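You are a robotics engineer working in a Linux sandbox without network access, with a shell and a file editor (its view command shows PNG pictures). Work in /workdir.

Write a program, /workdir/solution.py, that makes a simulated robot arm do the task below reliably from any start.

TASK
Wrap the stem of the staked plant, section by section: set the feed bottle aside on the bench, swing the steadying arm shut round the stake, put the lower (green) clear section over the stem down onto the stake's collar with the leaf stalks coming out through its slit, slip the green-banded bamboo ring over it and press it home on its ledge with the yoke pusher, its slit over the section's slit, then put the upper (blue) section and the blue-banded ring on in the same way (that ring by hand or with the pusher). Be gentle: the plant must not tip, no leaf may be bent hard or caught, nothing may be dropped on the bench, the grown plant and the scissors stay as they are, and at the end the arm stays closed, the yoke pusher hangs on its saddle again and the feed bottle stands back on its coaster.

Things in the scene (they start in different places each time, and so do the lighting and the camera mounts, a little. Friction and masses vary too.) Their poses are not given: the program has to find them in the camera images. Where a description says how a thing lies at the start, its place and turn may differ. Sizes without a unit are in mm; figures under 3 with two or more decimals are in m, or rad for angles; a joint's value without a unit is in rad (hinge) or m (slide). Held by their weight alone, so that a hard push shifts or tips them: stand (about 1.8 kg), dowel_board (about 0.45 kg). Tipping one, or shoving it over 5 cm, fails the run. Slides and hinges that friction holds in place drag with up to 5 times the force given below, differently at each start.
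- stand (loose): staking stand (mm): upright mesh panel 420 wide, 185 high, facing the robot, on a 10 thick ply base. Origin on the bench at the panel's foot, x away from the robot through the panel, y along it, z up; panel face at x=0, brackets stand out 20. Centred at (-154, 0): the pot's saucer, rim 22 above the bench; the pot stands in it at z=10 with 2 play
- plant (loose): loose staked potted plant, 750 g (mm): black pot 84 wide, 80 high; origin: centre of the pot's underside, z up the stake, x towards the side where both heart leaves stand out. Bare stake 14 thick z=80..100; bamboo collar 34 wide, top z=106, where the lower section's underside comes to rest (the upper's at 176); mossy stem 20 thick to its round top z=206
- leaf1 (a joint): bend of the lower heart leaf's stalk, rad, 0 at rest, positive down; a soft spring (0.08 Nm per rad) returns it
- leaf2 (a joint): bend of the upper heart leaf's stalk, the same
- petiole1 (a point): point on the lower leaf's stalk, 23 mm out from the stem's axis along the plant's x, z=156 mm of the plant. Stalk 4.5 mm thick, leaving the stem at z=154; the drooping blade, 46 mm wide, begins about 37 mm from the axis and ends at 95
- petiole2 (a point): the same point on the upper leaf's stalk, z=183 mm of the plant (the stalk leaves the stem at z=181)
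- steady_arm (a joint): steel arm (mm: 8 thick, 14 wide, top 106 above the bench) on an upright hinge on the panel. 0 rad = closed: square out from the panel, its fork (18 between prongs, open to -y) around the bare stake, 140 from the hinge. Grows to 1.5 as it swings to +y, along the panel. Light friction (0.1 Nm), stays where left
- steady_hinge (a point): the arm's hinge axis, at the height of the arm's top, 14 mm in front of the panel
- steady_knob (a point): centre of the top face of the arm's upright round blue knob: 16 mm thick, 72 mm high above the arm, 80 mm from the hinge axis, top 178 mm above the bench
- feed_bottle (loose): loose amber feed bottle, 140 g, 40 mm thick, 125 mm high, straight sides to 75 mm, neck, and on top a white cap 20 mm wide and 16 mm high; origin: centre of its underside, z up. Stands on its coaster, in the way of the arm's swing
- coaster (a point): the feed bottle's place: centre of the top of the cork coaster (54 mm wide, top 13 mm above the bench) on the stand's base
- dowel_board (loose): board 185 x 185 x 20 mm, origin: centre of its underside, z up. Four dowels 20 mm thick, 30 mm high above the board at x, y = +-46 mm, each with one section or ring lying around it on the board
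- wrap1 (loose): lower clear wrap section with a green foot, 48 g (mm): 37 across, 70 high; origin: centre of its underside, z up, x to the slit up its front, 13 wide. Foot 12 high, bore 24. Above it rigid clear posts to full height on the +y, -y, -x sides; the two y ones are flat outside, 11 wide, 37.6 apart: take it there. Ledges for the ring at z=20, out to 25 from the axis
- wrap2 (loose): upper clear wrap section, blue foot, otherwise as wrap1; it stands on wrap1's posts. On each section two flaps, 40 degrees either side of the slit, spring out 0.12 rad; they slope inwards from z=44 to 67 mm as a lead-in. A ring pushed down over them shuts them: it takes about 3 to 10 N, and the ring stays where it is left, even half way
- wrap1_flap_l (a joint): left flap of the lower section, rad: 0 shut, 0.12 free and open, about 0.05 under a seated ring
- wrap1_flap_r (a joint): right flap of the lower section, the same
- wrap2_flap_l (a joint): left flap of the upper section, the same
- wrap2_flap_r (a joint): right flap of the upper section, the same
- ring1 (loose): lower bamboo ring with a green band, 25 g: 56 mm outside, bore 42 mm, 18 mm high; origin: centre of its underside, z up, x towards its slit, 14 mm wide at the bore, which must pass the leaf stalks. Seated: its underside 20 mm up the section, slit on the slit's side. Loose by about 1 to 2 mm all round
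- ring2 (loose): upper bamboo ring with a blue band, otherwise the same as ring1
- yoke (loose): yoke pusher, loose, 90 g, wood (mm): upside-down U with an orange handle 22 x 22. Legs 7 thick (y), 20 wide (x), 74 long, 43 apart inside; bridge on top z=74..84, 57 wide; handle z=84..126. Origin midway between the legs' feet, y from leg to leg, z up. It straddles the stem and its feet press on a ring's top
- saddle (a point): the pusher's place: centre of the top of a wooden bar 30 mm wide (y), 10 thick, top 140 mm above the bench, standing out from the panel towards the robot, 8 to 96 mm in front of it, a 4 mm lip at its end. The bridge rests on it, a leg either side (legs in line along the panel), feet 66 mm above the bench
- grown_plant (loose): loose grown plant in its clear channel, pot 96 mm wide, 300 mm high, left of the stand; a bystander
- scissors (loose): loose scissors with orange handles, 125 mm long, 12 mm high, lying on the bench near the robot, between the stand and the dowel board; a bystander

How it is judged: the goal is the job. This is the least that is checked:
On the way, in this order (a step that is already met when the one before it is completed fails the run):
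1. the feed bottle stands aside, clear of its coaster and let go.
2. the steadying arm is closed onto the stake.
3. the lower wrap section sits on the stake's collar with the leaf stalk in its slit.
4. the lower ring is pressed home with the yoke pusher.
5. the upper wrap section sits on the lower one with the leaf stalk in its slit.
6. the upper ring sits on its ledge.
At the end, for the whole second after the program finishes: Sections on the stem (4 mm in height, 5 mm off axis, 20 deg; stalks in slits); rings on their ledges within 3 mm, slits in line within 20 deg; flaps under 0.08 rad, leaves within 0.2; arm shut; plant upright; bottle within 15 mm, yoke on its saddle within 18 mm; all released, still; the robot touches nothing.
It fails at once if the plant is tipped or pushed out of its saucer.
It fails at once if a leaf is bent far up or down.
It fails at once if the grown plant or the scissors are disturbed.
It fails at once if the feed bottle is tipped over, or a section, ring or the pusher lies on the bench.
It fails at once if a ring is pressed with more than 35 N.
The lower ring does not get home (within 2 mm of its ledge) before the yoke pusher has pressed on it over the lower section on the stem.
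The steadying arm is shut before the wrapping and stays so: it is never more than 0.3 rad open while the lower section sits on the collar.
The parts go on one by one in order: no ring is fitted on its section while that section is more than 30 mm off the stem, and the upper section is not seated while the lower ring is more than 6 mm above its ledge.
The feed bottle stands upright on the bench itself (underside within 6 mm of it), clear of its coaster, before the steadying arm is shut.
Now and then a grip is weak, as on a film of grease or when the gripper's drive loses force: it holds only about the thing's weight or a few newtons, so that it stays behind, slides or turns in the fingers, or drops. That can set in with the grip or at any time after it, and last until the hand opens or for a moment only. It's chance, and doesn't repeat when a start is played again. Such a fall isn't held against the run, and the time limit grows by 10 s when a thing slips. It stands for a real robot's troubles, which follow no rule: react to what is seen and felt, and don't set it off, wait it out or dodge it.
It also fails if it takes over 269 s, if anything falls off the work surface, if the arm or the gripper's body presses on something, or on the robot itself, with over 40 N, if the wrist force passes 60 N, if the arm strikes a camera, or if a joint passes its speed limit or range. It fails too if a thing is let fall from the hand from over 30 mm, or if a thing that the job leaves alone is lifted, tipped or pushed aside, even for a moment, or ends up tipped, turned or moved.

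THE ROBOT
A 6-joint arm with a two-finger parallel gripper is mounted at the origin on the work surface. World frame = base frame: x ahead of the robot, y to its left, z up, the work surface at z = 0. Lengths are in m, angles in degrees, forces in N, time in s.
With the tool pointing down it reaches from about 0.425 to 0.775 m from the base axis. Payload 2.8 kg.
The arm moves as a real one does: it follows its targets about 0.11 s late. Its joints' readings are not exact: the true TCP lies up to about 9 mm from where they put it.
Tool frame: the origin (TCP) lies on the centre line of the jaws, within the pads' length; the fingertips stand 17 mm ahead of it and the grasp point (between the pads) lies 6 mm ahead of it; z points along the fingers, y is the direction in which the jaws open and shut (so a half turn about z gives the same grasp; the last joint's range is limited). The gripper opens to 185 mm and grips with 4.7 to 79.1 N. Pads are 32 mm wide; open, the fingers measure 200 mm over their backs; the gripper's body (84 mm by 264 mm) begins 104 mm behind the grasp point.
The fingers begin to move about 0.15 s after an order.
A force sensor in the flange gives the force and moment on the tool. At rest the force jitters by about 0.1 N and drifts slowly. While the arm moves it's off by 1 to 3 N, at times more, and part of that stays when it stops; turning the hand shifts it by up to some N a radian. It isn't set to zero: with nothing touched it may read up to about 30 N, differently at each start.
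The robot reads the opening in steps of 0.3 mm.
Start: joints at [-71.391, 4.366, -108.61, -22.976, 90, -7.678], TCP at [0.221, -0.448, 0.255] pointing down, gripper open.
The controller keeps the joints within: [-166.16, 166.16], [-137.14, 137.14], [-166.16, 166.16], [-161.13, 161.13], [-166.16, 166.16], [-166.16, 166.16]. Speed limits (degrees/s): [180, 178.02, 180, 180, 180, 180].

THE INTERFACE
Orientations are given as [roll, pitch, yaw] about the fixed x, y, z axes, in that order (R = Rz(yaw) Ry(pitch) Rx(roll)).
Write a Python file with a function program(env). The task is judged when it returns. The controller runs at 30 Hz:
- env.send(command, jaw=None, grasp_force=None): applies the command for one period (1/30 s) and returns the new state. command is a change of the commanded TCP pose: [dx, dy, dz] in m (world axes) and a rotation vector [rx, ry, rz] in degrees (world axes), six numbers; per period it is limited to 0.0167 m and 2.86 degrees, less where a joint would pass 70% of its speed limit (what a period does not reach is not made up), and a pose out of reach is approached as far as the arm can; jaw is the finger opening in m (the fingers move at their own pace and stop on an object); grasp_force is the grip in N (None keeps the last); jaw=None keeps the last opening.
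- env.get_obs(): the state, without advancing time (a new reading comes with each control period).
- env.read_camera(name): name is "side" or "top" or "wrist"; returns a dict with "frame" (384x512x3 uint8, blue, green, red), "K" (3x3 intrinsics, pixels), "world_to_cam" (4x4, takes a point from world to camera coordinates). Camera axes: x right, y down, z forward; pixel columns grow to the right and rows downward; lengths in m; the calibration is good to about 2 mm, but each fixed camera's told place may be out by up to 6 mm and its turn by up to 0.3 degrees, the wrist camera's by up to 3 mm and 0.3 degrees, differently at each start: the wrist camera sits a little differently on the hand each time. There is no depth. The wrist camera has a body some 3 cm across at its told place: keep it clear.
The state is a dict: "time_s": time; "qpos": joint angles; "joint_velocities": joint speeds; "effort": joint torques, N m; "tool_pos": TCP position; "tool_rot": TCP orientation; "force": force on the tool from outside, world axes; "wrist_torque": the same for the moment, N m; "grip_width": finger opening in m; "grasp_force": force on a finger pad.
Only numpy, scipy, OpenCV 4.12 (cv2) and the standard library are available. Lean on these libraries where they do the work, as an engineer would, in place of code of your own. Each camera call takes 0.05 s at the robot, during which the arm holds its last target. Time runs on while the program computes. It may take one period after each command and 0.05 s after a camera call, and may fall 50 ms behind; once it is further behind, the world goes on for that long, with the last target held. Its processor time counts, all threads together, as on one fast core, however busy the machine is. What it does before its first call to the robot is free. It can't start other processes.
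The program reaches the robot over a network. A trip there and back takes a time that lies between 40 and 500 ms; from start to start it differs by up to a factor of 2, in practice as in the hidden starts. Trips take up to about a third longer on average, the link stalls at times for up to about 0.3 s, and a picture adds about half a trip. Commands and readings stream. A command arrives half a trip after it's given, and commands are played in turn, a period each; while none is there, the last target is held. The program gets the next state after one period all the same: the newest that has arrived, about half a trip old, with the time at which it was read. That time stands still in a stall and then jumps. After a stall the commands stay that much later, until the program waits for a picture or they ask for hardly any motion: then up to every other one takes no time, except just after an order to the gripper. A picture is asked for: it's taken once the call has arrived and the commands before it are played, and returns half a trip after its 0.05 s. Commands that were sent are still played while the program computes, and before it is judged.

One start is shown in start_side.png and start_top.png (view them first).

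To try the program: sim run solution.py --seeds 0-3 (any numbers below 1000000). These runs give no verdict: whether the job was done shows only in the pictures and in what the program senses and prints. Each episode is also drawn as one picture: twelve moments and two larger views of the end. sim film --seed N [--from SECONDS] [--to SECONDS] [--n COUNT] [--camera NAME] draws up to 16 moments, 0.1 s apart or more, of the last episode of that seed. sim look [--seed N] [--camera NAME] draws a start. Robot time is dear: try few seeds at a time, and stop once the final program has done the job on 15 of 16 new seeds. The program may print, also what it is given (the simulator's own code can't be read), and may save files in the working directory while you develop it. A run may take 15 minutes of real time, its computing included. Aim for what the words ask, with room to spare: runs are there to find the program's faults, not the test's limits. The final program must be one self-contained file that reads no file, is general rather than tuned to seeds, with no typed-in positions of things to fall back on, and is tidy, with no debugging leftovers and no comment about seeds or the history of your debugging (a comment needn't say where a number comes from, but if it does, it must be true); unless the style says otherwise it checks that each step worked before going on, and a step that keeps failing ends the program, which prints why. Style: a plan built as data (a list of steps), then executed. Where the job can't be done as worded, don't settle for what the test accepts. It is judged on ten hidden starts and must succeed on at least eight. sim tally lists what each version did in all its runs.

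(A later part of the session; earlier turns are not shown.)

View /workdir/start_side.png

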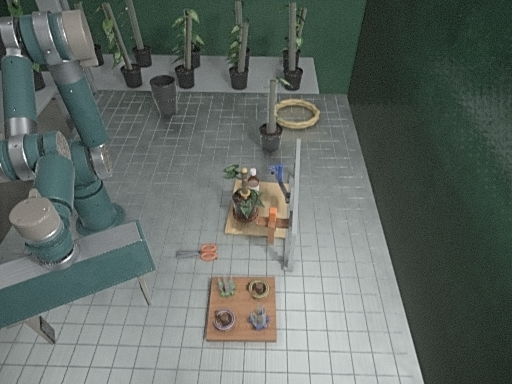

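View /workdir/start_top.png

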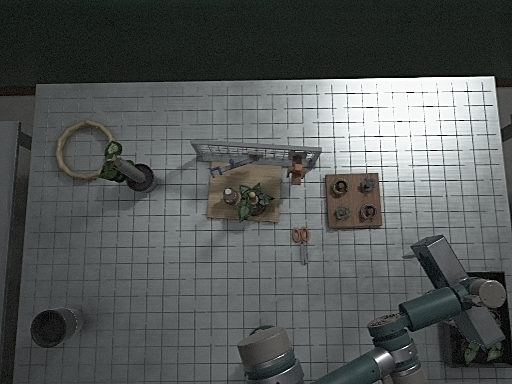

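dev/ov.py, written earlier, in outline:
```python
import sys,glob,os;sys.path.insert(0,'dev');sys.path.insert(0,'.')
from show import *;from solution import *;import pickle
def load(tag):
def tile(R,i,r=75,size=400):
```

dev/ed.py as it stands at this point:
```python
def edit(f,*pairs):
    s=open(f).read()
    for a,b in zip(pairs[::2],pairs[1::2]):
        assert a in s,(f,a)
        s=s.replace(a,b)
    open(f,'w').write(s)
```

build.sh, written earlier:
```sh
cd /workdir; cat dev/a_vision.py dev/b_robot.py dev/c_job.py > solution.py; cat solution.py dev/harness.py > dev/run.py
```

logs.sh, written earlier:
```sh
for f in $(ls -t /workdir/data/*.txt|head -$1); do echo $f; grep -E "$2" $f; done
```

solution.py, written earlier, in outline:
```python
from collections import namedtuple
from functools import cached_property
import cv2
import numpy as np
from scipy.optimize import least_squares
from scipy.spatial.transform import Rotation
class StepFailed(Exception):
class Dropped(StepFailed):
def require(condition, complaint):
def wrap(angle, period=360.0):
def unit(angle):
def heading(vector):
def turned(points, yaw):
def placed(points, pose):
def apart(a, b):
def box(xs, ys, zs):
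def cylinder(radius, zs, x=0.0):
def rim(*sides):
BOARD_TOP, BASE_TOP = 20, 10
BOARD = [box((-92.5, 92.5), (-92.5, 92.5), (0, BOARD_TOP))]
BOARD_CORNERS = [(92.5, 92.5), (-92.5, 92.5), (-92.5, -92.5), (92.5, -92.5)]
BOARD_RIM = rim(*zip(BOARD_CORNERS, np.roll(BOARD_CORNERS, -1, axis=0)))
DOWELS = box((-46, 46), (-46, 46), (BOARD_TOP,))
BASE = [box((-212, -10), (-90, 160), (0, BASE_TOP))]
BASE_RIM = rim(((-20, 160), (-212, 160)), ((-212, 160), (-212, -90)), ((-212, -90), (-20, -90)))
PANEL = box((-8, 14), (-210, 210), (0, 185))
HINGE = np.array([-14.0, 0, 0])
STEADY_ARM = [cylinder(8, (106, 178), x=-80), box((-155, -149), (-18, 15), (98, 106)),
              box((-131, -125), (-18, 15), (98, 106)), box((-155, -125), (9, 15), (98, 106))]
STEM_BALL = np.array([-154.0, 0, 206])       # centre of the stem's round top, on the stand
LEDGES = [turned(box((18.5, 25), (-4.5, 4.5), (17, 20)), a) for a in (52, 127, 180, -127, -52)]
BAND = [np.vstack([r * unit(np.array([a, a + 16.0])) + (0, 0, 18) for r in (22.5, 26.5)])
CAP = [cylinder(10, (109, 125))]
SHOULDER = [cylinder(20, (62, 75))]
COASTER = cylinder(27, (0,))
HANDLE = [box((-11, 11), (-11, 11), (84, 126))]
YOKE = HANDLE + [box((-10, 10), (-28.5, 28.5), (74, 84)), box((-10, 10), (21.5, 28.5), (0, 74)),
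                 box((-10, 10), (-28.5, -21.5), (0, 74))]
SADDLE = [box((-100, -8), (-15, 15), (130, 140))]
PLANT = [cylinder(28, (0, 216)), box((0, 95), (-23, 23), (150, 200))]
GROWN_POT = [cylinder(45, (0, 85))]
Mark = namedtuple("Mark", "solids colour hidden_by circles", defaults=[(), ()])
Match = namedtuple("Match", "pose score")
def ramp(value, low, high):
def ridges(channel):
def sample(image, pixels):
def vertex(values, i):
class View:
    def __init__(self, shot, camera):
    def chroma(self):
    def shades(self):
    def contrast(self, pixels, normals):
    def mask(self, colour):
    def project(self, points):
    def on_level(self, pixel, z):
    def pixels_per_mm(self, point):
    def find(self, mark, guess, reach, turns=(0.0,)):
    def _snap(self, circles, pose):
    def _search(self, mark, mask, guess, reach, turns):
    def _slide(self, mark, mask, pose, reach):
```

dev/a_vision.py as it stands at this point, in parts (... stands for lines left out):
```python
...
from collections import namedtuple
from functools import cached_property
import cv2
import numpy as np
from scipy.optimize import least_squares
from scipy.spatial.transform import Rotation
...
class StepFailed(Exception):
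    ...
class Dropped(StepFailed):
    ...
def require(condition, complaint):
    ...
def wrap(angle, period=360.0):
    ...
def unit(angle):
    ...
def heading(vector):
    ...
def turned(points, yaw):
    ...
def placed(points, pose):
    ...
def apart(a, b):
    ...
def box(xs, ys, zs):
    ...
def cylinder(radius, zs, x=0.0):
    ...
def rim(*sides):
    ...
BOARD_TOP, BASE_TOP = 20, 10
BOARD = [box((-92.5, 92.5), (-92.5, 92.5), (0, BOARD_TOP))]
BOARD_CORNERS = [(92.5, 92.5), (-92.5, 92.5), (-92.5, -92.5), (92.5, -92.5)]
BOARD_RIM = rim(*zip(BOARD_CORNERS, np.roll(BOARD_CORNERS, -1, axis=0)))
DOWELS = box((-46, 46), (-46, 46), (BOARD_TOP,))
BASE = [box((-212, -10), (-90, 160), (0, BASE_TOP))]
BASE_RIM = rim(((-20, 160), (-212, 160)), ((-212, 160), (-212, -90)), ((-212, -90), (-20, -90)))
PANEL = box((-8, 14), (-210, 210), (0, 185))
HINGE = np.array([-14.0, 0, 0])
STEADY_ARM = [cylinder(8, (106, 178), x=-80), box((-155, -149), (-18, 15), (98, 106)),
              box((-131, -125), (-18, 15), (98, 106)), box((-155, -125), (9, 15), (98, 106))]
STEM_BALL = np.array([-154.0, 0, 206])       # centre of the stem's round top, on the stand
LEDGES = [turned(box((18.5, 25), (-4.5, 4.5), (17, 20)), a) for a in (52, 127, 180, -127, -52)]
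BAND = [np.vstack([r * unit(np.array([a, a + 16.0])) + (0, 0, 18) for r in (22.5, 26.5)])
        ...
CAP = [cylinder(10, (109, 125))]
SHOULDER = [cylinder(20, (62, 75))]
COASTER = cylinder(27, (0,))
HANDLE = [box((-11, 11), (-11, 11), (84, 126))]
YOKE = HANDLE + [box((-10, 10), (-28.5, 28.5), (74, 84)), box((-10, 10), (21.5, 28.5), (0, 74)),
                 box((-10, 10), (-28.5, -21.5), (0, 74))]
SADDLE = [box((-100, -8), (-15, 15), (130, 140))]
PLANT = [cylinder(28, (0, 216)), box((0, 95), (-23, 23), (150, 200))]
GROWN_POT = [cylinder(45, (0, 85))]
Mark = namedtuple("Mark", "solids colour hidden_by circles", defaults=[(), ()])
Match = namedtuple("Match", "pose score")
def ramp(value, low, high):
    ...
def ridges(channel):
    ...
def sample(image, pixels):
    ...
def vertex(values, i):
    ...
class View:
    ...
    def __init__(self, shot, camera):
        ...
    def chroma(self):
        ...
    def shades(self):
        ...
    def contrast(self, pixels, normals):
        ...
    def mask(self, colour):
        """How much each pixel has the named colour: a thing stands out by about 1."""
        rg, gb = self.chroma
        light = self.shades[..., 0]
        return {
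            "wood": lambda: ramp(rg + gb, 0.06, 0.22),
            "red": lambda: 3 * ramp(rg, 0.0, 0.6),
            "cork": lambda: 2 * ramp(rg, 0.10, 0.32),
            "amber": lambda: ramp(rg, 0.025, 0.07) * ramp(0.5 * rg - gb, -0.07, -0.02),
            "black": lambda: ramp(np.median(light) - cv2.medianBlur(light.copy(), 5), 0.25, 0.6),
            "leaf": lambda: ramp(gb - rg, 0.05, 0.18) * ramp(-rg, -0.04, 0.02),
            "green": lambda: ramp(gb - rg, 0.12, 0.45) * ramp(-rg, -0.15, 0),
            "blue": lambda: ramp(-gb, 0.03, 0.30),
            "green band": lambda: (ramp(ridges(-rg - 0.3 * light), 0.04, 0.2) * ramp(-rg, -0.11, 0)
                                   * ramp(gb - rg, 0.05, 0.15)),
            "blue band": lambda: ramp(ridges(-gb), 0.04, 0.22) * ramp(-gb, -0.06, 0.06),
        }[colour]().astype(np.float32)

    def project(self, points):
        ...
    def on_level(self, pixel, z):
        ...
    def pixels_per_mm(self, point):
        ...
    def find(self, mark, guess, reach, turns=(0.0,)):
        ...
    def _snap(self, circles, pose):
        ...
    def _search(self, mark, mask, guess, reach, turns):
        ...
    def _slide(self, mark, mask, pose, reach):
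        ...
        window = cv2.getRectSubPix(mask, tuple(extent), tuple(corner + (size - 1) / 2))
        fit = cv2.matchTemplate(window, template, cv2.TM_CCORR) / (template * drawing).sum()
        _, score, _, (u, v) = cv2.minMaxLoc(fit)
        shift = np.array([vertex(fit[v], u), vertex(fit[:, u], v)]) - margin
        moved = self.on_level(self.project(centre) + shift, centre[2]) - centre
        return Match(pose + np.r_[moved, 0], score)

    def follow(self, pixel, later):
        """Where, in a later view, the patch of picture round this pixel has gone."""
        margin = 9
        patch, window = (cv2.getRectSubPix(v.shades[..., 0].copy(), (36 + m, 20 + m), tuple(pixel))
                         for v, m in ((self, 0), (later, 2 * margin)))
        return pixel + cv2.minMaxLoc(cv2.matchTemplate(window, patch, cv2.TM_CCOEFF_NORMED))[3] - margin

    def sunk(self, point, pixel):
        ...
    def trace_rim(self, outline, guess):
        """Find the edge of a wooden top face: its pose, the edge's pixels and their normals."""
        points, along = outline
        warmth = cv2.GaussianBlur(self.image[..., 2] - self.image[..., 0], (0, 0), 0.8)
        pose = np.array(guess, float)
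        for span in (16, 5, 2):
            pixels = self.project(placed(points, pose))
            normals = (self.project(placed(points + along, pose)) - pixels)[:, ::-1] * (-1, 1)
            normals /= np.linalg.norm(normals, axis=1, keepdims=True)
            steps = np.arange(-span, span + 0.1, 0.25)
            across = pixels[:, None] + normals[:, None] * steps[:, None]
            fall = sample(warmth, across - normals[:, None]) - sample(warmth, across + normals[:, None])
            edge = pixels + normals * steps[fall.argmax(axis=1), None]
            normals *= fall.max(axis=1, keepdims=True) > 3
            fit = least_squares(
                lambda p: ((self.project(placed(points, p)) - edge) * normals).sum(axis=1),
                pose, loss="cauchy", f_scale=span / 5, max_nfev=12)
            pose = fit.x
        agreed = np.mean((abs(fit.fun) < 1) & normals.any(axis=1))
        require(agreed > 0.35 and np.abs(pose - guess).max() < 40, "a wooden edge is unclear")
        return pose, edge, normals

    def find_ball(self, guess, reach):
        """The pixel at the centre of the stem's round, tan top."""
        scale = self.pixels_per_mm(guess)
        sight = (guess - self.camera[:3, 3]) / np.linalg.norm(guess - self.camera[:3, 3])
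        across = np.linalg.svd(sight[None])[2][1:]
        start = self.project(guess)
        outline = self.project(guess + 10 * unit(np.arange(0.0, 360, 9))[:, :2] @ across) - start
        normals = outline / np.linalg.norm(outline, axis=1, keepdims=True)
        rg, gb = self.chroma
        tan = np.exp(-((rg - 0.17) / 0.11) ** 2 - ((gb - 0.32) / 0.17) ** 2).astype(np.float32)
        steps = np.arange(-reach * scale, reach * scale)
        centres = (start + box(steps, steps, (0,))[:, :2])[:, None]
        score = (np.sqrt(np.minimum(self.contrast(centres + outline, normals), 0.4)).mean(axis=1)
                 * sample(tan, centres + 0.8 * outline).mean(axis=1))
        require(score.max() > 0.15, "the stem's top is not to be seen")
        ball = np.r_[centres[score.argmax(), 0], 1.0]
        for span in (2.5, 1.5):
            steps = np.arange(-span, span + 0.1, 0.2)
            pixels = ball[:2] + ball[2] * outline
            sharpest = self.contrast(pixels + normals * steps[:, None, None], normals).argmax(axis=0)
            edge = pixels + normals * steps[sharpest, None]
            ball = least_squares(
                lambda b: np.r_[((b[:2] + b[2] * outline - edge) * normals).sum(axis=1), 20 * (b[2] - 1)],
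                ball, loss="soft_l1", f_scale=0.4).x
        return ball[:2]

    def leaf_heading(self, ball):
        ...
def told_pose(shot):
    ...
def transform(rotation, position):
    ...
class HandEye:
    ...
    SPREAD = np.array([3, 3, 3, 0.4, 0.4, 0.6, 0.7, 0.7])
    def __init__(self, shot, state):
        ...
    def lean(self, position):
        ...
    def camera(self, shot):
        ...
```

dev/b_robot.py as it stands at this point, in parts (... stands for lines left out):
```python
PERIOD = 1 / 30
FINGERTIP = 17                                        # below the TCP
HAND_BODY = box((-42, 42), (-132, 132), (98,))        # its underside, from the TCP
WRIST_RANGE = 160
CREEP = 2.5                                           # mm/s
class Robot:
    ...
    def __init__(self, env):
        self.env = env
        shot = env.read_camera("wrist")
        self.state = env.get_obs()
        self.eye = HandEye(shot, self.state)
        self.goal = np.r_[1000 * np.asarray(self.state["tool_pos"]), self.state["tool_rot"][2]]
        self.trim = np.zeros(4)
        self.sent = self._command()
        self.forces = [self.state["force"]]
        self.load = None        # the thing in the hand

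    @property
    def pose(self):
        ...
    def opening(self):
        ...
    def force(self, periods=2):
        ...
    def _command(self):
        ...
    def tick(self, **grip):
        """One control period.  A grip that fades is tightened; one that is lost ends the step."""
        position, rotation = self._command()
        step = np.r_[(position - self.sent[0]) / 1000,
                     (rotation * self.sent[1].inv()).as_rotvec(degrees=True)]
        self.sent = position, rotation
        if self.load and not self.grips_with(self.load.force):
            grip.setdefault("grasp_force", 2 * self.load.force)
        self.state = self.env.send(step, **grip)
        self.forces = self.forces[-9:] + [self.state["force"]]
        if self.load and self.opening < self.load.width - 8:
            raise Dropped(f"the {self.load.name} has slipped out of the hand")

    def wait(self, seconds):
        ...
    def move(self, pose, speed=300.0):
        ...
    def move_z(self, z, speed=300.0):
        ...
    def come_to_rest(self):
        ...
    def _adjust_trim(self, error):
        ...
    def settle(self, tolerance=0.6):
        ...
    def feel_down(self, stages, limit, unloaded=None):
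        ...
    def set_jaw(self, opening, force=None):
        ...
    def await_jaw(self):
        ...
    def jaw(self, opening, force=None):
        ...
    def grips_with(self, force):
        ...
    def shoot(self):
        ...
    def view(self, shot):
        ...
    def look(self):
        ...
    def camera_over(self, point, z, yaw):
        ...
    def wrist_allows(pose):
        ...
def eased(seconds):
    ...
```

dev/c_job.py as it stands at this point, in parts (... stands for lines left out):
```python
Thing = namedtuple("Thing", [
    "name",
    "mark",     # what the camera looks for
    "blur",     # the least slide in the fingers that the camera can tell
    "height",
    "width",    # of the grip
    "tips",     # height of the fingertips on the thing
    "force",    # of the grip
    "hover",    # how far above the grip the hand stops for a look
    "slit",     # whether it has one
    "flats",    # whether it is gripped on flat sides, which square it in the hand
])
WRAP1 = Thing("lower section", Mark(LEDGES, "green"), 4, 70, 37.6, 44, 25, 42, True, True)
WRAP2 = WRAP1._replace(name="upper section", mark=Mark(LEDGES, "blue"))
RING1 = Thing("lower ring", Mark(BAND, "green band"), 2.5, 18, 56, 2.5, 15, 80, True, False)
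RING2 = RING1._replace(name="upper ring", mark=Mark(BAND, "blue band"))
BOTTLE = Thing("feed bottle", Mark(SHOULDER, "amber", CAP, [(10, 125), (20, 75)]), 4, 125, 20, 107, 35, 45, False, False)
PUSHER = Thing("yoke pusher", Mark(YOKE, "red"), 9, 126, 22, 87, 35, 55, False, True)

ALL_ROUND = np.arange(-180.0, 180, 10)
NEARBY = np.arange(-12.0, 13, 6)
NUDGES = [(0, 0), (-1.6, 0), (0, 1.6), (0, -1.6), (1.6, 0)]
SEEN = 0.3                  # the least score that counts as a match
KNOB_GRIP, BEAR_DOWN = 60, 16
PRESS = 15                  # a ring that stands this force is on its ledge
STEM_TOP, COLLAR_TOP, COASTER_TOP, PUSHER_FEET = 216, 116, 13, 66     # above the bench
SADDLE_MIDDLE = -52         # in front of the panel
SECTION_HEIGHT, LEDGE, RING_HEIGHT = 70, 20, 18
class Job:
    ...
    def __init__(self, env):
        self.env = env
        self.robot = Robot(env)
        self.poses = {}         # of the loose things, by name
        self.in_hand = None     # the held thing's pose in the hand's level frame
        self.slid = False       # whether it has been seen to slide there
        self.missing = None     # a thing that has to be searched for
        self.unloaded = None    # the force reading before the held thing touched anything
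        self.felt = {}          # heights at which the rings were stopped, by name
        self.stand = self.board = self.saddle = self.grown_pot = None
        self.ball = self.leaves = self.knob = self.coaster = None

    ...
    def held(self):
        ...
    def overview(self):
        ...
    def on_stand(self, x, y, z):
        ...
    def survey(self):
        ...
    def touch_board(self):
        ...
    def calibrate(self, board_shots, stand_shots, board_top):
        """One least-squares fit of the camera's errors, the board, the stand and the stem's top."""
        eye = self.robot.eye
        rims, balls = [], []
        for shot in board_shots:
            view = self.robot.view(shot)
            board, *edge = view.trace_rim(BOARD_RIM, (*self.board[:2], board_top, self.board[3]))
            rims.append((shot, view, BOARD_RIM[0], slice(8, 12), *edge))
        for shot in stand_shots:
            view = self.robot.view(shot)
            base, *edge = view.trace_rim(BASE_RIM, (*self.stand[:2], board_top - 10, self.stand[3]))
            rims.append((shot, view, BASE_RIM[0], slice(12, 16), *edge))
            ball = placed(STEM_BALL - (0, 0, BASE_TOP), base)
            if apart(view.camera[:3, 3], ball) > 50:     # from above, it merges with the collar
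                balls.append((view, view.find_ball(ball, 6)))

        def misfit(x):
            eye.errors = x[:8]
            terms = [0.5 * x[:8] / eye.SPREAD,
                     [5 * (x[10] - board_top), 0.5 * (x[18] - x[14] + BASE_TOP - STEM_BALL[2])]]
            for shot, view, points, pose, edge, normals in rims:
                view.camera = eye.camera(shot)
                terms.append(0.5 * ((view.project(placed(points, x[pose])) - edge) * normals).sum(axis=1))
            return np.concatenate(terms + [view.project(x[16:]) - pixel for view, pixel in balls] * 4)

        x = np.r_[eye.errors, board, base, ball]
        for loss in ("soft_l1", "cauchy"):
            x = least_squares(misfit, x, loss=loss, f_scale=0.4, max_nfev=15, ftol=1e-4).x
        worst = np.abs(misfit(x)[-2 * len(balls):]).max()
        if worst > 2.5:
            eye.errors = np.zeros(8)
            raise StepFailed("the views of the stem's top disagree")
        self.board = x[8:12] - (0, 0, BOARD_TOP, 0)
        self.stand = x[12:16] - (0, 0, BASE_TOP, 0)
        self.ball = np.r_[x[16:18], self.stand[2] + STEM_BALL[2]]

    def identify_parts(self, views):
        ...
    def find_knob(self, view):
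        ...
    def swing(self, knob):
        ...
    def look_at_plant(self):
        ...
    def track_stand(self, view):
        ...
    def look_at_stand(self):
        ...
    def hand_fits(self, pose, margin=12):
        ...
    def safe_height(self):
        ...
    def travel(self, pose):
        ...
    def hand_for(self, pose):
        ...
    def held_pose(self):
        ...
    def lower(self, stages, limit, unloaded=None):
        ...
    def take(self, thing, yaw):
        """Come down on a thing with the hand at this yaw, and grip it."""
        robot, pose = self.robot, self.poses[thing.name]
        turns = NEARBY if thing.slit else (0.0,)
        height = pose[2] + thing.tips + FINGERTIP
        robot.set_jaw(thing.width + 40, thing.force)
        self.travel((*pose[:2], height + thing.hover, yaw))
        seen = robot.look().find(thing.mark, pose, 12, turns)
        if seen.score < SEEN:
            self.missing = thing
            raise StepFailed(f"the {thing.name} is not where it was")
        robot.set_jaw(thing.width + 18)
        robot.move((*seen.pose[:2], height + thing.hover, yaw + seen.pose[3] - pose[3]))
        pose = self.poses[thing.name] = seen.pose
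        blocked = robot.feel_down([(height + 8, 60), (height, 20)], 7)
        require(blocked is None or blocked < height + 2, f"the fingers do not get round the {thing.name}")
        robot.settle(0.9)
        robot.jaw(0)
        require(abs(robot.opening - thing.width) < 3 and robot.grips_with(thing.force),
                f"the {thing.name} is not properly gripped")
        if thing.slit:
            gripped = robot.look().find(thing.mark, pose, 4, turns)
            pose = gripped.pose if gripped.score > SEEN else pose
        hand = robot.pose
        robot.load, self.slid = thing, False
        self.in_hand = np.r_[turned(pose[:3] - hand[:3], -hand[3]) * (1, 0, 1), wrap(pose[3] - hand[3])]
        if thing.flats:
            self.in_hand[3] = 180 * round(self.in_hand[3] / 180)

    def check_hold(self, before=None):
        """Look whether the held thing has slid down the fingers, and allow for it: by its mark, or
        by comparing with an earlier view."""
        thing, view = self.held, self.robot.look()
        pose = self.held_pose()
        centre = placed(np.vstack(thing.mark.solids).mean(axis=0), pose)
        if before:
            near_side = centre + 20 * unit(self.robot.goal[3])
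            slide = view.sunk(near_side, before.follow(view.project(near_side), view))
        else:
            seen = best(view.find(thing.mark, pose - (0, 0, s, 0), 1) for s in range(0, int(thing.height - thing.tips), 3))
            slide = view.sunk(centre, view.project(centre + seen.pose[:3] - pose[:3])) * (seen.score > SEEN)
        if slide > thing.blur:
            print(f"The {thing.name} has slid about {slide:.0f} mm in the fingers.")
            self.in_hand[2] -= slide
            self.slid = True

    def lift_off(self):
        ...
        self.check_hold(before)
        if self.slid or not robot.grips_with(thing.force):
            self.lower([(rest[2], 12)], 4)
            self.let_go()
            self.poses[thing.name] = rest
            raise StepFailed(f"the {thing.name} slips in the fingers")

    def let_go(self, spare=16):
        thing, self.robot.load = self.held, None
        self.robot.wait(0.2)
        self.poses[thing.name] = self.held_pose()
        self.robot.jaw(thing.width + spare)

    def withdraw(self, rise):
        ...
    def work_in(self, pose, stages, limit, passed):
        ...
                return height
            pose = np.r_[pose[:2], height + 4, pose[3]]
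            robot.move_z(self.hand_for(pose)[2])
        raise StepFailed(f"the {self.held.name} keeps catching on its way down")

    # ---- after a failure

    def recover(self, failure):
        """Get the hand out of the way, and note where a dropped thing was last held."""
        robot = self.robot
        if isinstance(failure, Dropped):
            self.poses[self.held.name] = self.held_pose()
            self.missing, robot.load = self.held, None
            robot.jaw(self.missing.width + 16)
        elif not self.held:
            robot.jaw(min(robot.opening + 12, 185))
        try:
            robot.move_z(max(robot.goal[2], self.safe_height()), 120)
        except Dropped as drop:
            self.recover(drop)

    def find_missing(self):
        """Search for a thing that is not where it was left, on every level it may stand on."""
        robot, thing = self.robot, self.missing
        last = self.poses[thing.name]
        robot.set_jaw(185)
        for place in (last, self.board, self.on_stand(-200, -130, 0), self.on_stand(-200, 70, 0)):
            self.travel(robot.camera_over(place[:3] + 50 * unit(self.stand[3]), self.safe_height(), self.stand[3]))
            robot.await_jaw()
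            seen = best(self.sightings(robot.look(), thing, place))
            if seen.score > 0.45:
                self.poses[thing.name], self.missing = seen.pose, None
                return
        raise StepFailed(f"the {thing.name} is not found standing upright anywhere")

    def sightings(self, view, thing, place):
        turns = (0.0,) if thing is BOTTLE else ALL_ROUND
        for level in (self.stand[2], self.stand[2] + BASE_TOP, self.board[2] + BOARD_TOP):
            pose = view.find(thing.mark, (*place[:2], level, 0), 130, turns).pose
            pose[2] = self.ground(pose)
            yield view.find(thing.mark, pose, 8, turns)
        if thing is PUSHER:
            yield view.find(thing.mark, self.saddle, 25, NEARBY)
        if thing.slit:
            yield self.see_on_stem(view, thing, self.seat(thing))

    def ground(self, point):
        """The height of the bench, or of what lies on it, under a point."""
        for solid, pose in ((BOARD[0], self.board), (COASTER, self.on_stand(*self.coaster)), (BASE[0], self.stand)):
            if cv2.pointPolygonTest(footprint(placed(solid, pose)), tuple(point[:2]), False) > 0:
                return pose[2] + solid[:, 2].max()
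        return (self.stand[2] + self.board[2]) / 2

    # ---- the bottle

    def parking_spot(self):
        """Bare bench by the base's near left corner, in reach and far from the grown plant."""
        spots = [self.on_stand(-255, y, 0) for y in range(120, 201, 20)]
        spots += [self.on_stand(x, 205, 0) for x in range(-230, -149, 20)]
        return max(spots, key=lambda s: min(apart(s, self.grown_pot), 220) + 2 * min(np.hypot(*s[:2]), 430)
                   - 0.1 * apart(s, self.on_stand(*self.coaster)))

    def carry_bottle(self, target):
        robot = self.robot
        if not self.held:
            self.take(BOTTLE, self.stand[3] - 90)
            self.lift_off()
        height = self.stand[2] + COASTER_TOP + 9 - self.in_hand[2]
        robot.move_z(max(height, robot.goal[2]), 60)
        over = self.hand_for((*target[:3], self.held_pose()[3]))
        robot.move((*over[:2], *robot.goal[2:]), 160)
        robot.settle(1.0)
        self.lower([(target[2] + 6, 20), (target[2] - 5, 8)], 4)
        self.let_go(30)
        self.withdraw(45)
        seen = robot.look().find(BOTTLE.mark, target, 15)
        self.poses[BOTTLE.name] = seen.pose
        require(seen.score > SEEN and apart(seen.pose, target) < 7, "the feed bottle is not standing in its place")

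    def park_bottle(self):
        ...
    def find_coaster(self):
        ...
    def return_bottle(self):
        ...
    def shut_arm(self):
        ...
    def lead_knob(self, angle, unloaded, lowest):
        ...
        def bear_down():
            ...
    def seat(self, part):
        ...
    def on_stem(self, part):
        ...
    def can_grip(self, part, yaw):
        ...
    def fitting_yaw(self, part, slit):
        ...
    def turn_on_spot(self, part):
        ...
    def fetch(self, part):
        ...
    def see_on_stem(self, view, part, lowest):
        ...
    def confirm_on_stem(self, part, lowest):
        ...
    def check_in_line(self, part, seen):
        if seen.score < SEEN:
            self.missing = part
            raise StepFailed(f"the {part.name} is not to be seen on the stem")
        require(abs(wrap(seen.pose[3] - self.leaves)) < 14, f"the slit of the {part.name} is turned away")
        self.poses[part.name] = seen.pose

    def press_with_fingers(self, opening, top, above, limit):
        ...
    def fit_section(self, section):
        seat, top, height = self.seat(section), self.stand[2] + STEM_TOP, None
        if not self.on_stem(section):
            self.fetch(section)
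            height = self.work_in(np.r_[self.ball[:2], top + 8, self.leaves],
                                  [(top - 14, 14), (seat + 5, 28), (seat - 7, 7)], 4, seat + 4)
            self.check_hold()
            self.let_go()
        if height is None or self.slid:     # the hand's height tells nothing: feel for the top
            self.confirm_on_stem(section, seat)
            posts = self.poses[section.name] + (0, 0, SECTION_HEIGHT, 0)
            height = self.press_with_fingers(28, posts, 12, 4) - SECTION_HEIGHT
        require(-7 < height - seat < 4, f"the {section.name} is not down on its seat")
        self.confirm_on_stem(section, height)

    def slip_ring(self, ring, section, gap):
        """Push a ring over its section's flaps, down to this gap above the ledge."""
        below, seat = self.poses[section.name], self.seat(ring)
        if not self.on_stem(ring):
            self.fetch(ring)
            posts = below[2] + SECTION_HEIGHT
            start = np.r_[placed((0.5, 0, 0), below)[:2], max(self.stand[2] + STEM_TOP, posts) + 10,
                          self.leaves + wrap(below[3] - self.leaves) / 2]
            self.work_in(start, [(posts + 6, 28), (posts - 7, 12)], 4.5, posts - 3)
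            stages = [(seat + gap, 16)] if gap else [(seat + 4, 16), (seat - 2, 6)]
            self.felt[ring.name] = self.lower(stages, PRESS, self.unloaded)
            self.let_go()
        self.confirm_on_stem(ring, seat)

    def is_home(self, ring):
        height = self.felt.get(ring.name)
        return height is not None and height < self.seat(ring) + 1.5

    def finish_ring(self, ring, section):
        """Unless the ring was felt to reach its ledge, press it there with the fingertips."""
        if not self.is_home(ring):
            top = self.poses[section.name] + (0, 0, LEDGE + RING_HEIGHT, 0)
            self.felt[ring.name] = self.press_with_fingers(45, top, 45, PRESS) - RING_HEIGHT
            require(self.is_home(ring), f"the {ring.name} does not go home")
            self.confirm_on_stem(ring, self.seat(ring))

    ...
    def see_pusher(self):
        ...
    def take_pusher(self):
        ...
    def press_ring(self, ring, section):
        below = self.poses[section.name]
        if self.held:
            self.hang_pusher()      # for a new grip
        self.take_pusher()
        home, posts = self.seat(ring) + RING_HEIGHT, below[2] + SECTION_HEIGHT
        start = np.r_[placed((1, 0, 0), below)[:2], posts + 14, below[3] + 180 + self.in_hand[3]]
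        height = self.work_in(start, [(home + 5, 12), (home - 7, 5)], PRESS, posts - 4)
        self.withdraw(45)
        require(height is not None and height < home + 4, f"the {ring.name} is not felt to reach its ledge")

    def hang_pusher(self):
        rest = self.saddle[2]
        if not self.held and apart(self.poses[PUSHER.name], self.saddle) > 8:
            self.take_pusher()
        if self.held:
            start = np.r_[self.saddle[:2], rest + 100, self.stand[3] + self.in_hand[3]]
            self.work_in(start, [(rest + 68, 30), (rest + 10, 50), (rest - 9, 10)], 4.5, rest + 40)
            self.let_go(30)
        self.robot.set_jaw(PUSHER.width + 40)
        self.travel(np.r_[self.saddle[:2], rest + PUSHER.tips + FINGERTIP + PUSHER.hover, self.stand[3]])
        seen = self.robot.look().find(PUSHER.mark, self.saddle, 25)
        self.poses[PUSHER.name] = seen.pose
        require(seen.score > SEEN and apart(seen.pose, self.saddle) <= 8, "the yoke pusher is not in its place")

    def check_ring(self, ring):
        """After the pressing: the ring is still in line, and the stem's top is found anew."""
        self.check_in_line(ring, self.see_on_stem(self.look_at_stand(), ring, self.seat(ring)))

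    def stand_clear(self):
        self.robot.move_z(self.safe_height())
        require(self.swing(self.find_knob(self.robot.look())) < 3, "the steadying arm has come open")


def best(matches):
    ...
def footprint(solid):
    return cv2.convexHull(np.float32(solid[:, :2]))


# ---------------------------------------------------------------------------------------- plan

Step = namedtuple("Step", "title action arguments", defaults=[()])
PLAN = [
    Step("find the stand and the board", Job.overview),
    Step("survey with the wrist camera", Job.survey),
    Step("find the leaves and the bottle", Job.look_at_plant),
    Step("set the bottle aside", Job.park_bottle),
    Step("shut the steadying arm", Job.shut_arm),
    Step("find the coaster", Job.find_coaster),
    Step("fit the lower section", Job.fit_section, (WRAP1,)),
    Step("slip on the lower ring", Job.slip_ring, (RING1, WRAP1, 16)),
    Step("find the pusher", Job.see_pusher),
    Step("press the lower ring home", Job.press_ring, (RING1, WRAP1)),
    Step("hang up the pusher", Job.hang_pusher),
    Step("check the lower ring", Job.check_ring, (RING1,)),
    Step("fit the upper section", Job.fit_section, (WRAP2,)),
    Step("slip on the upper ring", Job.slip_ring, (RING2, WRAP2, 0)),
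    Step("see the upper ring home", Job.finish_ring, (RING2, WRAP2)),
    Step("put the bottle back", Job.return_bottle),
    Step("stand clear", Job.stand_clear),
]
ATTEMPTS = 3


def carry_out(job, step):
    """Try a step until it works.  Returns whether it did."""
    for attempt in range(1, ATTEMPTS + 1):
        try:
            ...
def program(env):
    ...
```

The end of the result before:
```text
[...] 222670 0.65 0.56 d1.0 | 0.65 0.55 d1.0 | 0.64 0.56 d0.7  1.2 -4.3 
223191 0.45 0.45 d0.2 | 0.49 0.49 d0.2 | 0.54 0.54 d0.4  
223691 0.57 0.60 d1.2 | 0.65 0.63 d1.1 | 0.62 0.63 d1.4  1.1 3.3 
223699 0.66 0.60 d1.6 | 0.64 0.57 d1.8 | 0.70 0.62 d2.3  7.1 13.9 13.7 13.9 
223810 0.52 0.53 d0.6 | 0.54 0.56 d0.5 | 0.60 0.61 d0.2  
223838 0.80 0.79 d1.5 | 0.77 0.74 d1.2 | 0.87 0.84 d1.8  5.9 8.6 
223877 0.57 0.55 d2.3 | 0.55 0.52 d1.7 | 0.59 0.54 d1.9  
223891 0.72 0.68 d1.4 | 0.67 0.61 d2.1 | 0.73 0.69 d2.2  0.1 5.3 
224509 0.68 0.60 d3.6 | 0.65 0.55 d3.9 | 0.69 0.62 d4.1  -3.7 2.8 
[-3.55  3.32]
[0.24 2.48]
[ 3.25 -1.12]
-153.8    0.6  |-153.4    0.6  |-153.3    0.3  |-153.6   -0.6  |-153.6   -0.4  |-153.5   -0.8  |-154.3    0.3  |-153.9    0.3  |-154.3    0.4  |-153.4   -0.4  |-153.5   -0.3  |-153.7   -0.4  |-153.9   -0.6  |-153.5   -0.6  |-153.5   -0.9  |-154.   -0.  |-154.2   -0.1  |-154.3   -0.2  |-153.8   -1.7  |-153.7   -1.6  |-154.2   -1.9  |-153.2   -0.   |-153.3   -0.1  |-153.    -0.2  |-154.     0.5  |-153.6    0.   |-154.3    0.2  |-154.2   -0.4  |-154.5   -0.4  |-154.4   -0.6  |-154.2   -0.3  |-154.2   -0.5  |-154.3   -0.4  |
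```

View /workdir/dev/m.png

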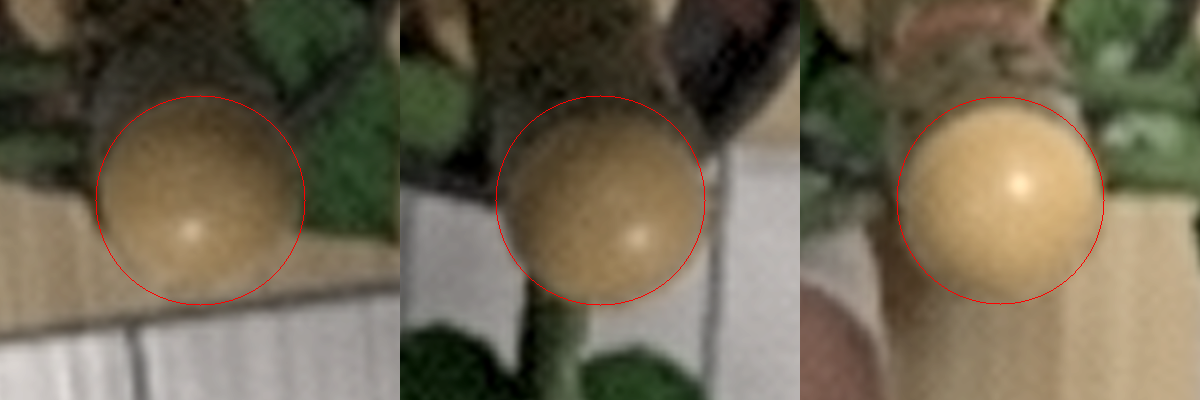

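```bash
cd /workdir; cat > dev/t10.py <<'E'
import sys;sys.path.insert(0,'dev')
from ov import *;import solution
np.set_printoptions(precision=2)
def cal(t,verbose):
    R=load(t)
    class Env:
        def read_camera(s,n): return R['shots'][n=='top']
        def get_obs(s): return R['ticks'][0][0]
    j=Job(Env());j.overview();top=min(k[0]['tool_pos'][2] for k in R['ticks'] if k[0]['time_s']<15)*1e3-17
    ls=solution.least_squares
    def L(f,x,**k):
        r=ls(f,x,**k)
        if len(x)>10: print(t,r.nfev,round(r.cost,1),r.x[:8],r.fun[-6:])
        elif verbose and len(x)==4 and k['f_scale']<.5: print(r.x,np.mean(abs(r.fun)<1))
        return r
    solution.least_squares=L
    try: j.calibrate(R['shots'][2:5],R['shots'][5:9],top)
    except StepFailed as e: print(e)
    solution.least_squares=ls;return R
R=cal('223838',1);cal('223691',1);R2=cal('224509',0)
grid([R['shots'][i]['frame'] for i in range(2,8)],3)
E
python3 dev/t10.py; grep -E 'amber|bottle' data/run_224509*.txt
```

```text
[ 397.21 -340.78   23.72   -3.83] 1.0
[ 397.61 -343.09   23.85   -3.83] 1.0
[ 400.08 -343.54   24.2    -3.8 ] 0.96875
[618.11 123.31  17.92   0.66] 0.9861111111111112
[615.52 122.99  17.4    0.52] 0.9444444444444444
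[615.24 125.78  17.76   0.61] 0.8611111111111112
[613.62 126.49  17.34   0.6 ] 0.9444444444444444
223838 15 13.9 [ 1.47 -1.68 -1.13 -0.05  0.04 -0.62 -0.04  0.61] [-0.06 -1.69  0.8   0.69 -0.63 -0.  ]
223838 14 9.1 [ 1.12 -2.61 -1.   -0.01  0.18 -0.66 -0.13  0.88] [-0.12 -3.25  0.14  0.09 -0.27  0.07]
the views of the stem's top disagree
[ 427.88 -296.71   25.09    7.71] 1.0
[ 425.43 -296.12   24.96    7.57] 1.0
[ 424.01 -297.96   25.41    7.58] 1.0
[649.15 180.69  18.    -7.11] 0.9583333333333334
[651.32 183.44  19.07  -6.95] 0.9722222222222222
[654.06 181.25  19.79  -6.94] 0.9027777777777778
[651.95 181.87  18.94  -7.09] 0.9444444444444444
223691 15 9.4 [-0.65  1.18 -0.36  0.14  0.17 -0.84 -0.16  0.48] [ 0.01 -0.   -0.04  0.    0.13 -0.03]
223691 4 7.3 [-0.49  1.07 -0.25  0.11  0.19 -0.83 -0.08  0.7 ] [ 0.08 -0.01 -0.02 -0.03  0.11 -0.01]
224509 15 12.5 [-0.52 -3.23 -0.9  -0.09 -0.05 -0.17 -0.19  0.63] [-0.34  0.11  0.23 -0.43 -0.01  0.45]
224509 15 9.0 [-0.71 -3.98 -1.22 -0.08  0.08 -0.45 -0.23  0.76] [-0.16  0.04  0.2  -0.4   0.05  0.71]
  19.8 find the leaves and the bottle
  21.5    find #9 amber [528.1  52.8  21.4  -0.1] d [-17.9   5.9   0.    0. ] 0.64053124
  21.5 set the bottle aside
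  23.3    find #10 amber [529.9  49.   21.4  -0.1] d [ 1.8 -3.7 -0.   0. ] 0.57668537
  25.9    take feed bottle [   0.4    0.  -123.1   90. ] 19.17
  32.8    find #13 amber [521.4 172.7   8.4  -0.1] d [0.3 0.7 0.  0. ] 0.618028
 162.1 put the bottle back
 165.4    find #50 amber [521.9 172.2   8.4  -0.1] d [ 0.5 -0.5 -0.   0. ] 0.6197505
 167.7    take feed bottle [  -0.7   -0.  -122.7   89.9] 19.17
 174.1    find #53 amber [535.5  45.6  21.4   0.1] d [-0.4 -1.1  0.   0. ] 0.5627914
```

```bash
cd /workdir; python3 - <<'E'
import sys;sys.path.insert(0,'dev')
from ed import edit
def cut(f,a,b,new):
    s=open(f).read();i=s.index(a);j=s.index(b,i);open(f,'w').write(s[:i]+new+s[j:])
V,B,J='dev/a_vision.py','dev/b_robot.py','dev/c_job.py'
cut(V,'    def follow','    def sunk','')
edit(V,'ramp(rg, 0.025, 0.07) * ramp(0.5 * rg - gb, -0.07, -0.02)','1.3 * ramp(rg, 0.02, 0.07) * ramp(rg - gb, -0.08, 0.06)','guess + 10 * unit','guess + 9.7 * unit',
'''        agreed = np.mean((abs(fit.fun) < 1) & normals.any(axis=1))
        require(agreed > 0.35 and''','''        normals[abs(fit.fun) > 1] = 0
        require(normals.any(axis=1).mean() > 0.35 and''',"the edge's pixels and their normals.","the edge's pixels and their normals,\n        which are zero where the edge is not seen.")
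edit(B,'''        if self.load and not self.grips_with(self.load.force):
            grip.setdefault("grasp_force", 2 * self.load.force)
''','','A grip that fades is tightened; one that is lost ends the step.','A grip that fades is noted; one that is lost ends the step.',
'''        if self.load and self.opening <''','''        if self.load and not self.grips_with(self.load.force):
            self.slipped = True
        if self.load and self.opening <''','''        self.load = None        # the thing in the hand
''','''        self.load = None        # the thing in the hand
        self.slipped = False    # whether it may have moved there
''')
cut(J,'    def check_hold','    def let_go','''    def check_hold(self):
        """Look whether the held thing has slid down the fingers, and allow for it."""
        thing, view = self.held, self.robot.look()
        pose = self.held_pose()
        seen = best(view.find(thing.mark, pose - (0, 0, slide, 0), 1)
                    for slide in np.arange(0, thing.height - thing.tips, 3))
        centre = np.vstack(thing.mark.solids).mean(axis=0)
        slide = view.sunk(placed(centre, pose), view.project(placed(centre, seen.pose)))
        if seen.score > SEEN and slide > thing.blur:
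            print(f"The {thing.name} has slid about {slide:.0f} mm in the fingers.")
            self.in_hand[2] -= slide
            self.robot.slipped = True

    def lift_off(self):
        """Lift a part a little.  If it does not come along, set it back for a new grip."""
        robot, part, rest = self.robot, self.held, self.poses[self.held.name]
        robot.move_z(robot.goal[2] + 9, 40)
        self.check_hold()
        if robot.slipped:
            self.lower([(rest[2], 12)], 4)
            self.let_go()
            self.poses[part.name] = rest
            raise StepFailed(f"the {part.name} slips in the fingers")

''')
cut(J,'    def carry_bottle','        self.let_go(30)','''    def carry_bottle(self, target):
        """Carry the bottle low, but so that it clears the coaster however far its cap slides."""
        robot = self.robot
        if not self.held:
            self.take(BOTTLE, self.stand[3] - 90)
        robot.move_z(self.stand[2] + COASTER_TOP + BOTTLE.height + FINGERTIP + 3, 50)
        robot.come_to_rest()
        over = self.hand_for((*target[:3], self.held_pose()[3]))
        robot.move((*over[:2], *robot.goal[2:]), 160)
        robot.come_to_rest()
        self.lower([(target[2] + (20 if robot.slipped else 5), 24), (target[2] - 5, 9)], 4)
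''')
cut(J,'    def recover','    def sightings','''    def recover(self, failure):
        """Draw the hand back, and note where a dropped thing was last held."""
        robot = self.robot
        if isinstance(failure, Dropped):
            self.lost_at = self.held_pose()
            self.missing, robot.load = self.held, None
            robot.jaw(self.missing.width + 16)
        elif not self.held:
            robot.jaw(min(robot.opening + 12, 185))
        try:
            self.withdraw(45)
        except Dropped as drop:
            self.recover(drop)

    def find_missing(self):
        """Search for a thing that has gone astray, on every level it may stand on."""
        robot, thing = self.robot, self.missing
        for place in (self.lost_at, self.board, self.on_stand(-200, -130, 0), self.on_stand(-200, 70, 0)):
            robot.move_z(max(robot.goal[2], self.safe_height()))
            robot.set_jaw(160)
            self.travel(robot.camera_over(place[:3] + 40 * unit(self.stand[3]), self.safe_height(), self.stand[3]))
            robot.await_jaw()
            seen = best(self.sightings(robot.look(), thing, place))
            if seen.score > 0.42:
                self.poses[thing.name], self.missing = seen.pose, None
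                return
        raise StepFailed(f"the {thing.name} is not found standing upright anywhere")

''')
cut(J,'    def sightings','    def ground','''    def sightings(self, view, thing, place):
        if thing is PUSHER:
            hanging = view.find(thing.mark, self.saddle, 25, NEARBY)
            if hanging.score > 0.55:
                return [hanging]
        turns = (0.0,) if thing is BOTTLE else ALL_ROUND
        matches = [self.see_on_stem(view, thing, self.seat(thing))] if thing.slit else []
        for level in (self.stand[2], self.board[2] + BOARD_TOP):
            pose = view.find(thing.mark, (*place[:2], level, 0), 110, turns).pose
            pose[2] = self.ground(pose)
            if apart(pose, self.ball) > 45:
                matches.append(view.find(thing.mark, pose, 8, turns))
        return matches or [Match(place, 0.0)]

''')
edit(J,'''        self.slid = False       # whether it has been seen to slide there
''','','''        self.unloaded = None ''','''        self.lost_at = None     # where to search first
        self.unloaded = None ''','robot.load, self.slid =','robot.load, robot.slipped =',
'            self.missing = thing\n','            self.missing, self.lost_at = thing, pose\n','            self.missing = part\n','            self.missing, self.lost_at = part, seen.pose\n',
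'''        for loss in ("soft_l1", "cauchy"):
            x = least_squares(misfit, x, loss=loss, f_scale=0.4, max_nfev=15, ftol=1e-4).x
        worst = np.abs(misfit(x)[-2 * len(balls):]).max()
        if worst > 2.5:
''','''        for loss in ("linear", "cauchy"):
            x = least_squares(misfit, x, loss=loss, f_scale=0.6, x_scale="jac", max_nfev=25).x
        if np.median(np.linalg.norm(misfit(x)[-2 * len(balls):].reshape(-1, 2), axis=1)) > 1.5:
''',
'''            height = self.work_in(np.r_[self.ball[:2], top + 8, self.leaves],
                                  [(top - 14, 14), (seat + 5, 28), (seat - 7, 7)], 4, seat + 4)
            self.check_hold()
            self.let_go()
        if height is None or self.slid:     # the hand's height tells nothing: feel for the top
''','''            height = self.work_in(np.r_[self.ball[:2], top + 8, self.leaves],
                                  [(top - 14, 14), (seat + 7, 28), (seat - 7, 8)], 4, top - 13)
            self.let_go()
        if height is None or height > seat + 2 or self.robot.slipped:
            # It may have moved in the fingers, so the hand's height tells nothing: feel for its top.
''',
'NUDGES = [(0, 0), (-1.6, 0), (0, 1.6), (0, -1.6), (1.6, 0)]','NUDGES = [(0, 0), (-2, 0), (2, 0), (0, 1.6), (0, -1.6), (-4.5, 0), (4.5, 0)]',
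'''        require(height is not None and height < home + 4, f"the {ring.name} is not felt to reach its ledge")
''','''        require(height is not None, f"the yoke pusher does not bear on the {ring.name}")
        self.felt[ring.name] = None if self.robot.slipped else height - RING_HEIGHT
''',
'''        return height is not None and height < self.seat(ring) + 1.5
''','''        return height is not None and height < self.seat(ring) + 2
''','apart(seen.pose, target) < 7','apart(seen.pose, target) < 8','ATTEMPTS = 3','ATTEMPTS = 4','Job.check_ring, (RING1,)','Job.check_ring, (RING1, WRAP1)')
cut(J,'    def check_ring','    def stand_clear','''    def check_ring(self, ring, section):
        """Where the pusher's height left a doubt, feel for the ring, and press again if need be.
        Then see that it is still in line, and find the stem's top anew."""
        if not self.is_home(ring):
            self.feel_ring(ring, section, 3.5)
        if not self.is_home(ring):
            self.press_ring(ring, section)
            self.hang_pusher()
            raise StepFailed(f"the {ring.name} needed another press")
        self.check_in_line(ring, self.see_on_stem(self.look_at_stand(), ring, self.seat(ring)))

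''')
cut(J,'    def finish_ring','            require(self.is_home(ring), f"the {ring.name} does not','''    def feel_ring(self, ring, section, force):
        top = self.poses[section.name] + (0, 0, LEDGE + RING_HEIGHT, 0)
        self.felt[ring.name] = self.press_with_fingers(45, top, 45, force) - RING_HEIGHT
        self.withdraw(20)

    def finish_ring(self, ring, section):
        """Unless the ring was felt to reach its ledge, press it there with the fingertips."""
        if not self.is_home(ring):
            self.feel_ring(ring, section, PRESS)
''')
edit(J,'''            self.felt[ring.name] = self.lower(stages, PRESS, self.unloaded)
''','''            height = self.lower(stages, PRESS, self.unloaded)
            self.felt[ring.name] = None if self.robot.slipped else height
''')
E
sh dev/build.sh; python3 dev/t10.py | grep -v '^\['; grep -h -B0 -E 'lower \[16[34]' data/run_22[1-4]*.txt | awk '{gsub(/[\[,]/,"",$3); printf "%.1f ", $5-$3+5}'; echo;  grep -h -E 'lower \[21[4-7]' data/run_22[1-4]*.txt | awk '{gsub(/[\[,]/,"",$3); printf "%.1f ", $5-$3+4}'; echo
time sim run dev/run.py --seeds 20,100,103,104; sh dev/logs.sh 4 'FAIL|GRIP|fingers|turn_on|lower \['
```

```text
223838 4 7.5 [ 1.64 -1.44 -1.03 -0.07  0.01 -0.58 -0.15  0.76] [-0.11 -0.52  0.6   0.34 -0.34  0.09]
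223838 5 6.5 [ 1.55 -1.71 -1.02 -0.06  0.05 -0.61 -0.14  0.79] [-0.03 -0.56  0.71  0.3  -0.23  0.01]
223691 4 6.2 [-0.49  1.01 -0.25  0.12  0.19 -0.78 -0.1   0.65] [-0.04  0.03  0.05 -0.17  0.12  0.07]
223691 4 5.7 [-0.5   0.92 -0.25  0.11  0.21 -0.83 -0.09  0.66] [-0.04  0.03  0.05 -0.17  0.11  0.07]
224509 5 5.6 [-0.62 -4.12 -1.18 -0.09  0.1  -0.41 -0.22  0.74] [ 0.04  0.03 -0.07 -0.02  0.04 -0.04]
224509 4 5.1 [-0.61 -4.18 -1.18 -0.1   0.11 -0.44 -0.22  0.76] [ 0.04  0.03 -0.07 -0.02  0.05 -0.04]
2.3 5.0 1.5 5.0 0.3 5.0 1.8 5.0 2.5 5.0 2.6 5.0 1.5 5.0 -2.4 5.0 2.6 5.0 2.6 5.0 1.6 
-0.7 -0.2 -0.1 0.5 0.8 0.8 0.8 -0.4 -1.4 0.5 -0.2 0.3 
seed 20: ran (188.52 s, 0.79 s of it while the program computed)
  peaks (forces smoothed over 0.04 s; joint_speed as a share of its limit): {'wrist_N': 27.11, 'joint_speed': 0.52}
  printed:
    The stem is wrapped.
    tag 231717_165 t 186.5917 wall 610
seed 100: ran (180.61 s, 1.23 s of it while the program computed)
  peaks (forces smoothed over 0.04 s; joint_speed as a share of its limit): {'wrist_N': 27.96, 'joint_speed': 0.49}
  printed:
    The stem is wrapped.
    tag 231667_386 t 178.65 wall 560
seed 103: ran (194.41 s, 0.85 s of it while the program computed)
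  peaks (forces smoothed over 0.04 s; joint_speed as a share of its limit): {'wrist_N': 30.71, 'joint_speed': 0.54}
  printed:
    The lower section has slid about 7 mm in the fingers.
    Attempt 1 to fit the lower section: the lower section slips in the fingers.
    The upper section has slid about 5 mm in the fingers.
    Attempt 1 to fit the upper section: the upper section slips in the fingers.
    The stem is wrapped.
    tag 231733_168 t 192.4083 wall 626
seed 104: ran (198.2 s, 0.75 s of it while the program computed)
  peaks (forces smoothed over 0.04 s; joint_speed as a share of its limit): {'wrist_N': 28.19, 'joint_speed': 0.49}
  printed:
    Attempt 1 to fit the lower section: the lower section slips in the fingers.
    The stem is wrapped.
    tag 231759_228 t 196.1917 wall 652
seed 20 drawn, picture: /workdir/pics/film_33_20.png
seed 100 drawn, picture: /workdir/pics/film_33_100.png
seed 103 drawn, picture: /workdir/pics/film_33_103.png
seed 104 drawn, picture: /workdir/pics/film_33_104.png
4 run
/workdir/data/run_231759_228.txt
  26.9    GRIP feed bottle 16.00 z 149.34
  32.1    lower [28.8, 3.8] 11.52 xyerr [-0.3 -0.2]
  59.1    lower [25.9] None xyerr [-0.1  0.6]
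  59.9 FAILED the lower section slips in the fingers
  78.5    lower [210.8, 131.8, 117.8] 121.01 xyerr [ 2.1 -0.1]
  97.2    lower [197.0, 184.0] None xyerr [ 0.  -0.5]
  99.1    lower [157.0] None xyerr [-0.2  0.5]
 117.4    lower [164.0, 152.0] 162.06 xyerr [ 1.2 -0.3]
 125.7    lower [142.8, 84.8, 65.8] 74.74 xyerr [ 1.2 -0. ]
 134.8    press_with_fingers [513.5  76.9 159.  169.6] 159.61
 152.5    lower [210.8, 198.0, 184.0] None xyerr [-0.2  0.7]
 158.5    press_with_fingers [512.8  77.1 261.  170.3] 261.78
 175.8    lower [267.8, 254.8] None xyerr [-0.1  0.3]
 179.8    lower [215.8, 209.8] 211.62 xyerr [0.9 0.3]
 193.0    lower [26.8, 16.8] 22.53 xyerr [0.7 0.1]
/workdir/data/run_231733_168.txt
  31.3    lower [13.3, 3.3] 8.43 xyerr [-0.  -0.1]
  57.3    lower [26.0] None xyerr [ 0.9 -0.1]
  58.1 FAILED the lower section slips in the fingers
  76.2    lower [210.3, 131.3, 117.3] 120.76 xyerr [1.7 0.6]
  94.4    lower [196.8, 183.8] None xyerr [-0.   0.1]
  96.3    lower [156.8] None xyerr [-0.2 -0.3]
 114.2    lower [163.8, 151.8] 161.32 xyerr [ 1.2 -0.3]
 122.7    lower [142.3, 84.3, 65.3] 74.32 xyerr [ 1.1 -0.6]
 131.8    press_with_fingers [494.9  22.3 158.8 191.8] 159.41
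 140.9    lower [26.0] None xyerr [ 0.9 -0.2]
 141.7 FAILED the upper section slips in the fingers
 155.2    lower [210.3, 197.8, 183.8] 191.49 xyerr [ 1.1 -0.1]
 171.6    lower [267.5, 254.5] None xyerr [-0.1 -0.1]
 175.7    lower [215.5, 209.5] 212.05 xyerr [1.9 0.1]
 189.2    lower [26.3, 16.3] 21.10 xyerr [2.1 0.8]
/workdir/data/run_231717_165.txt
  31.9    lower [13.4, 3.4] 8.55 xyerr [1.9 0.8]
  68.1    lower [210.4, 131.4, 117.4] 120.88 xyerr [ 1.6 -0.9]
  87.6    lower [196.9, 183.9] 187.22 xyerr [-1.2  0.4]
  90.0    lower [156.9] None xyerr [-0.3  0.5]
 108.6    lower [163.9, 151.9] 161.50 xyerr [1.3 0. ]
 116.6    lower [142.4, 84.4, 65.4] 74.43 xyerr [ 0.9 -0.1]
 125.7    press_with_fingers [492.6  46.6 158.9 203.4] 159.46
 135.6    turn_on_spot [ 556.  -273.3   26.2 -184.3]
 148.2    lower [210.4, 197.9, 183.9] 191.35 xyerr [1.3 0.3]
 165.8    lower [267.3, 254.3] None xyerr [-0.1  0.2]
 169.7    lower [215.3, 209.3] 211.74 xyerr [0.2 0. ]
 183.6    lower [26.4, 16.4] 21.02 xyerr [0.1 0.6]
/workdir/data/run_231667_386.txt
  31.1    lower [13.2, 3.2] 7.31 xyerr [-0.4 -0.6]
  57.5    turn_on_spot [ 554.8 -252.7   26.1  177.9]
  72.8    lower [210.2, 131.2, 117.2] 121.49 xyerr [ 0.2 -0.6]
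  90.6    lower [197.5, 184.5] None xyerr [-0.  -0.5]
  92.6    lower [157.5] None xyerr [-0.5 -0.2]
 111.4    lower [164.5, 152.5] 161.48 xyerr [ 0.3 -0.2]
 120.3    lower [142.2, 84.2, 65.2] 74.14 xyerr [ 2.1 -0.5]
 139.7    lower [210.2, 198.5, 184.5] 191.90 xyerr [ 0.8 -0.6]
 157.9    lower [267.9, 254.9] None xyerr [-0.2  0.1]
 162.3    lower [215.9, 209.9] 211.07 xyerr [-0.2 -0.3]
 175.6    lower [26.2, 16.2] 21.94 xyerr [-0.2  0.5]

real	11m13.235s
user	0m0.067s
sys	0m0.021s
```

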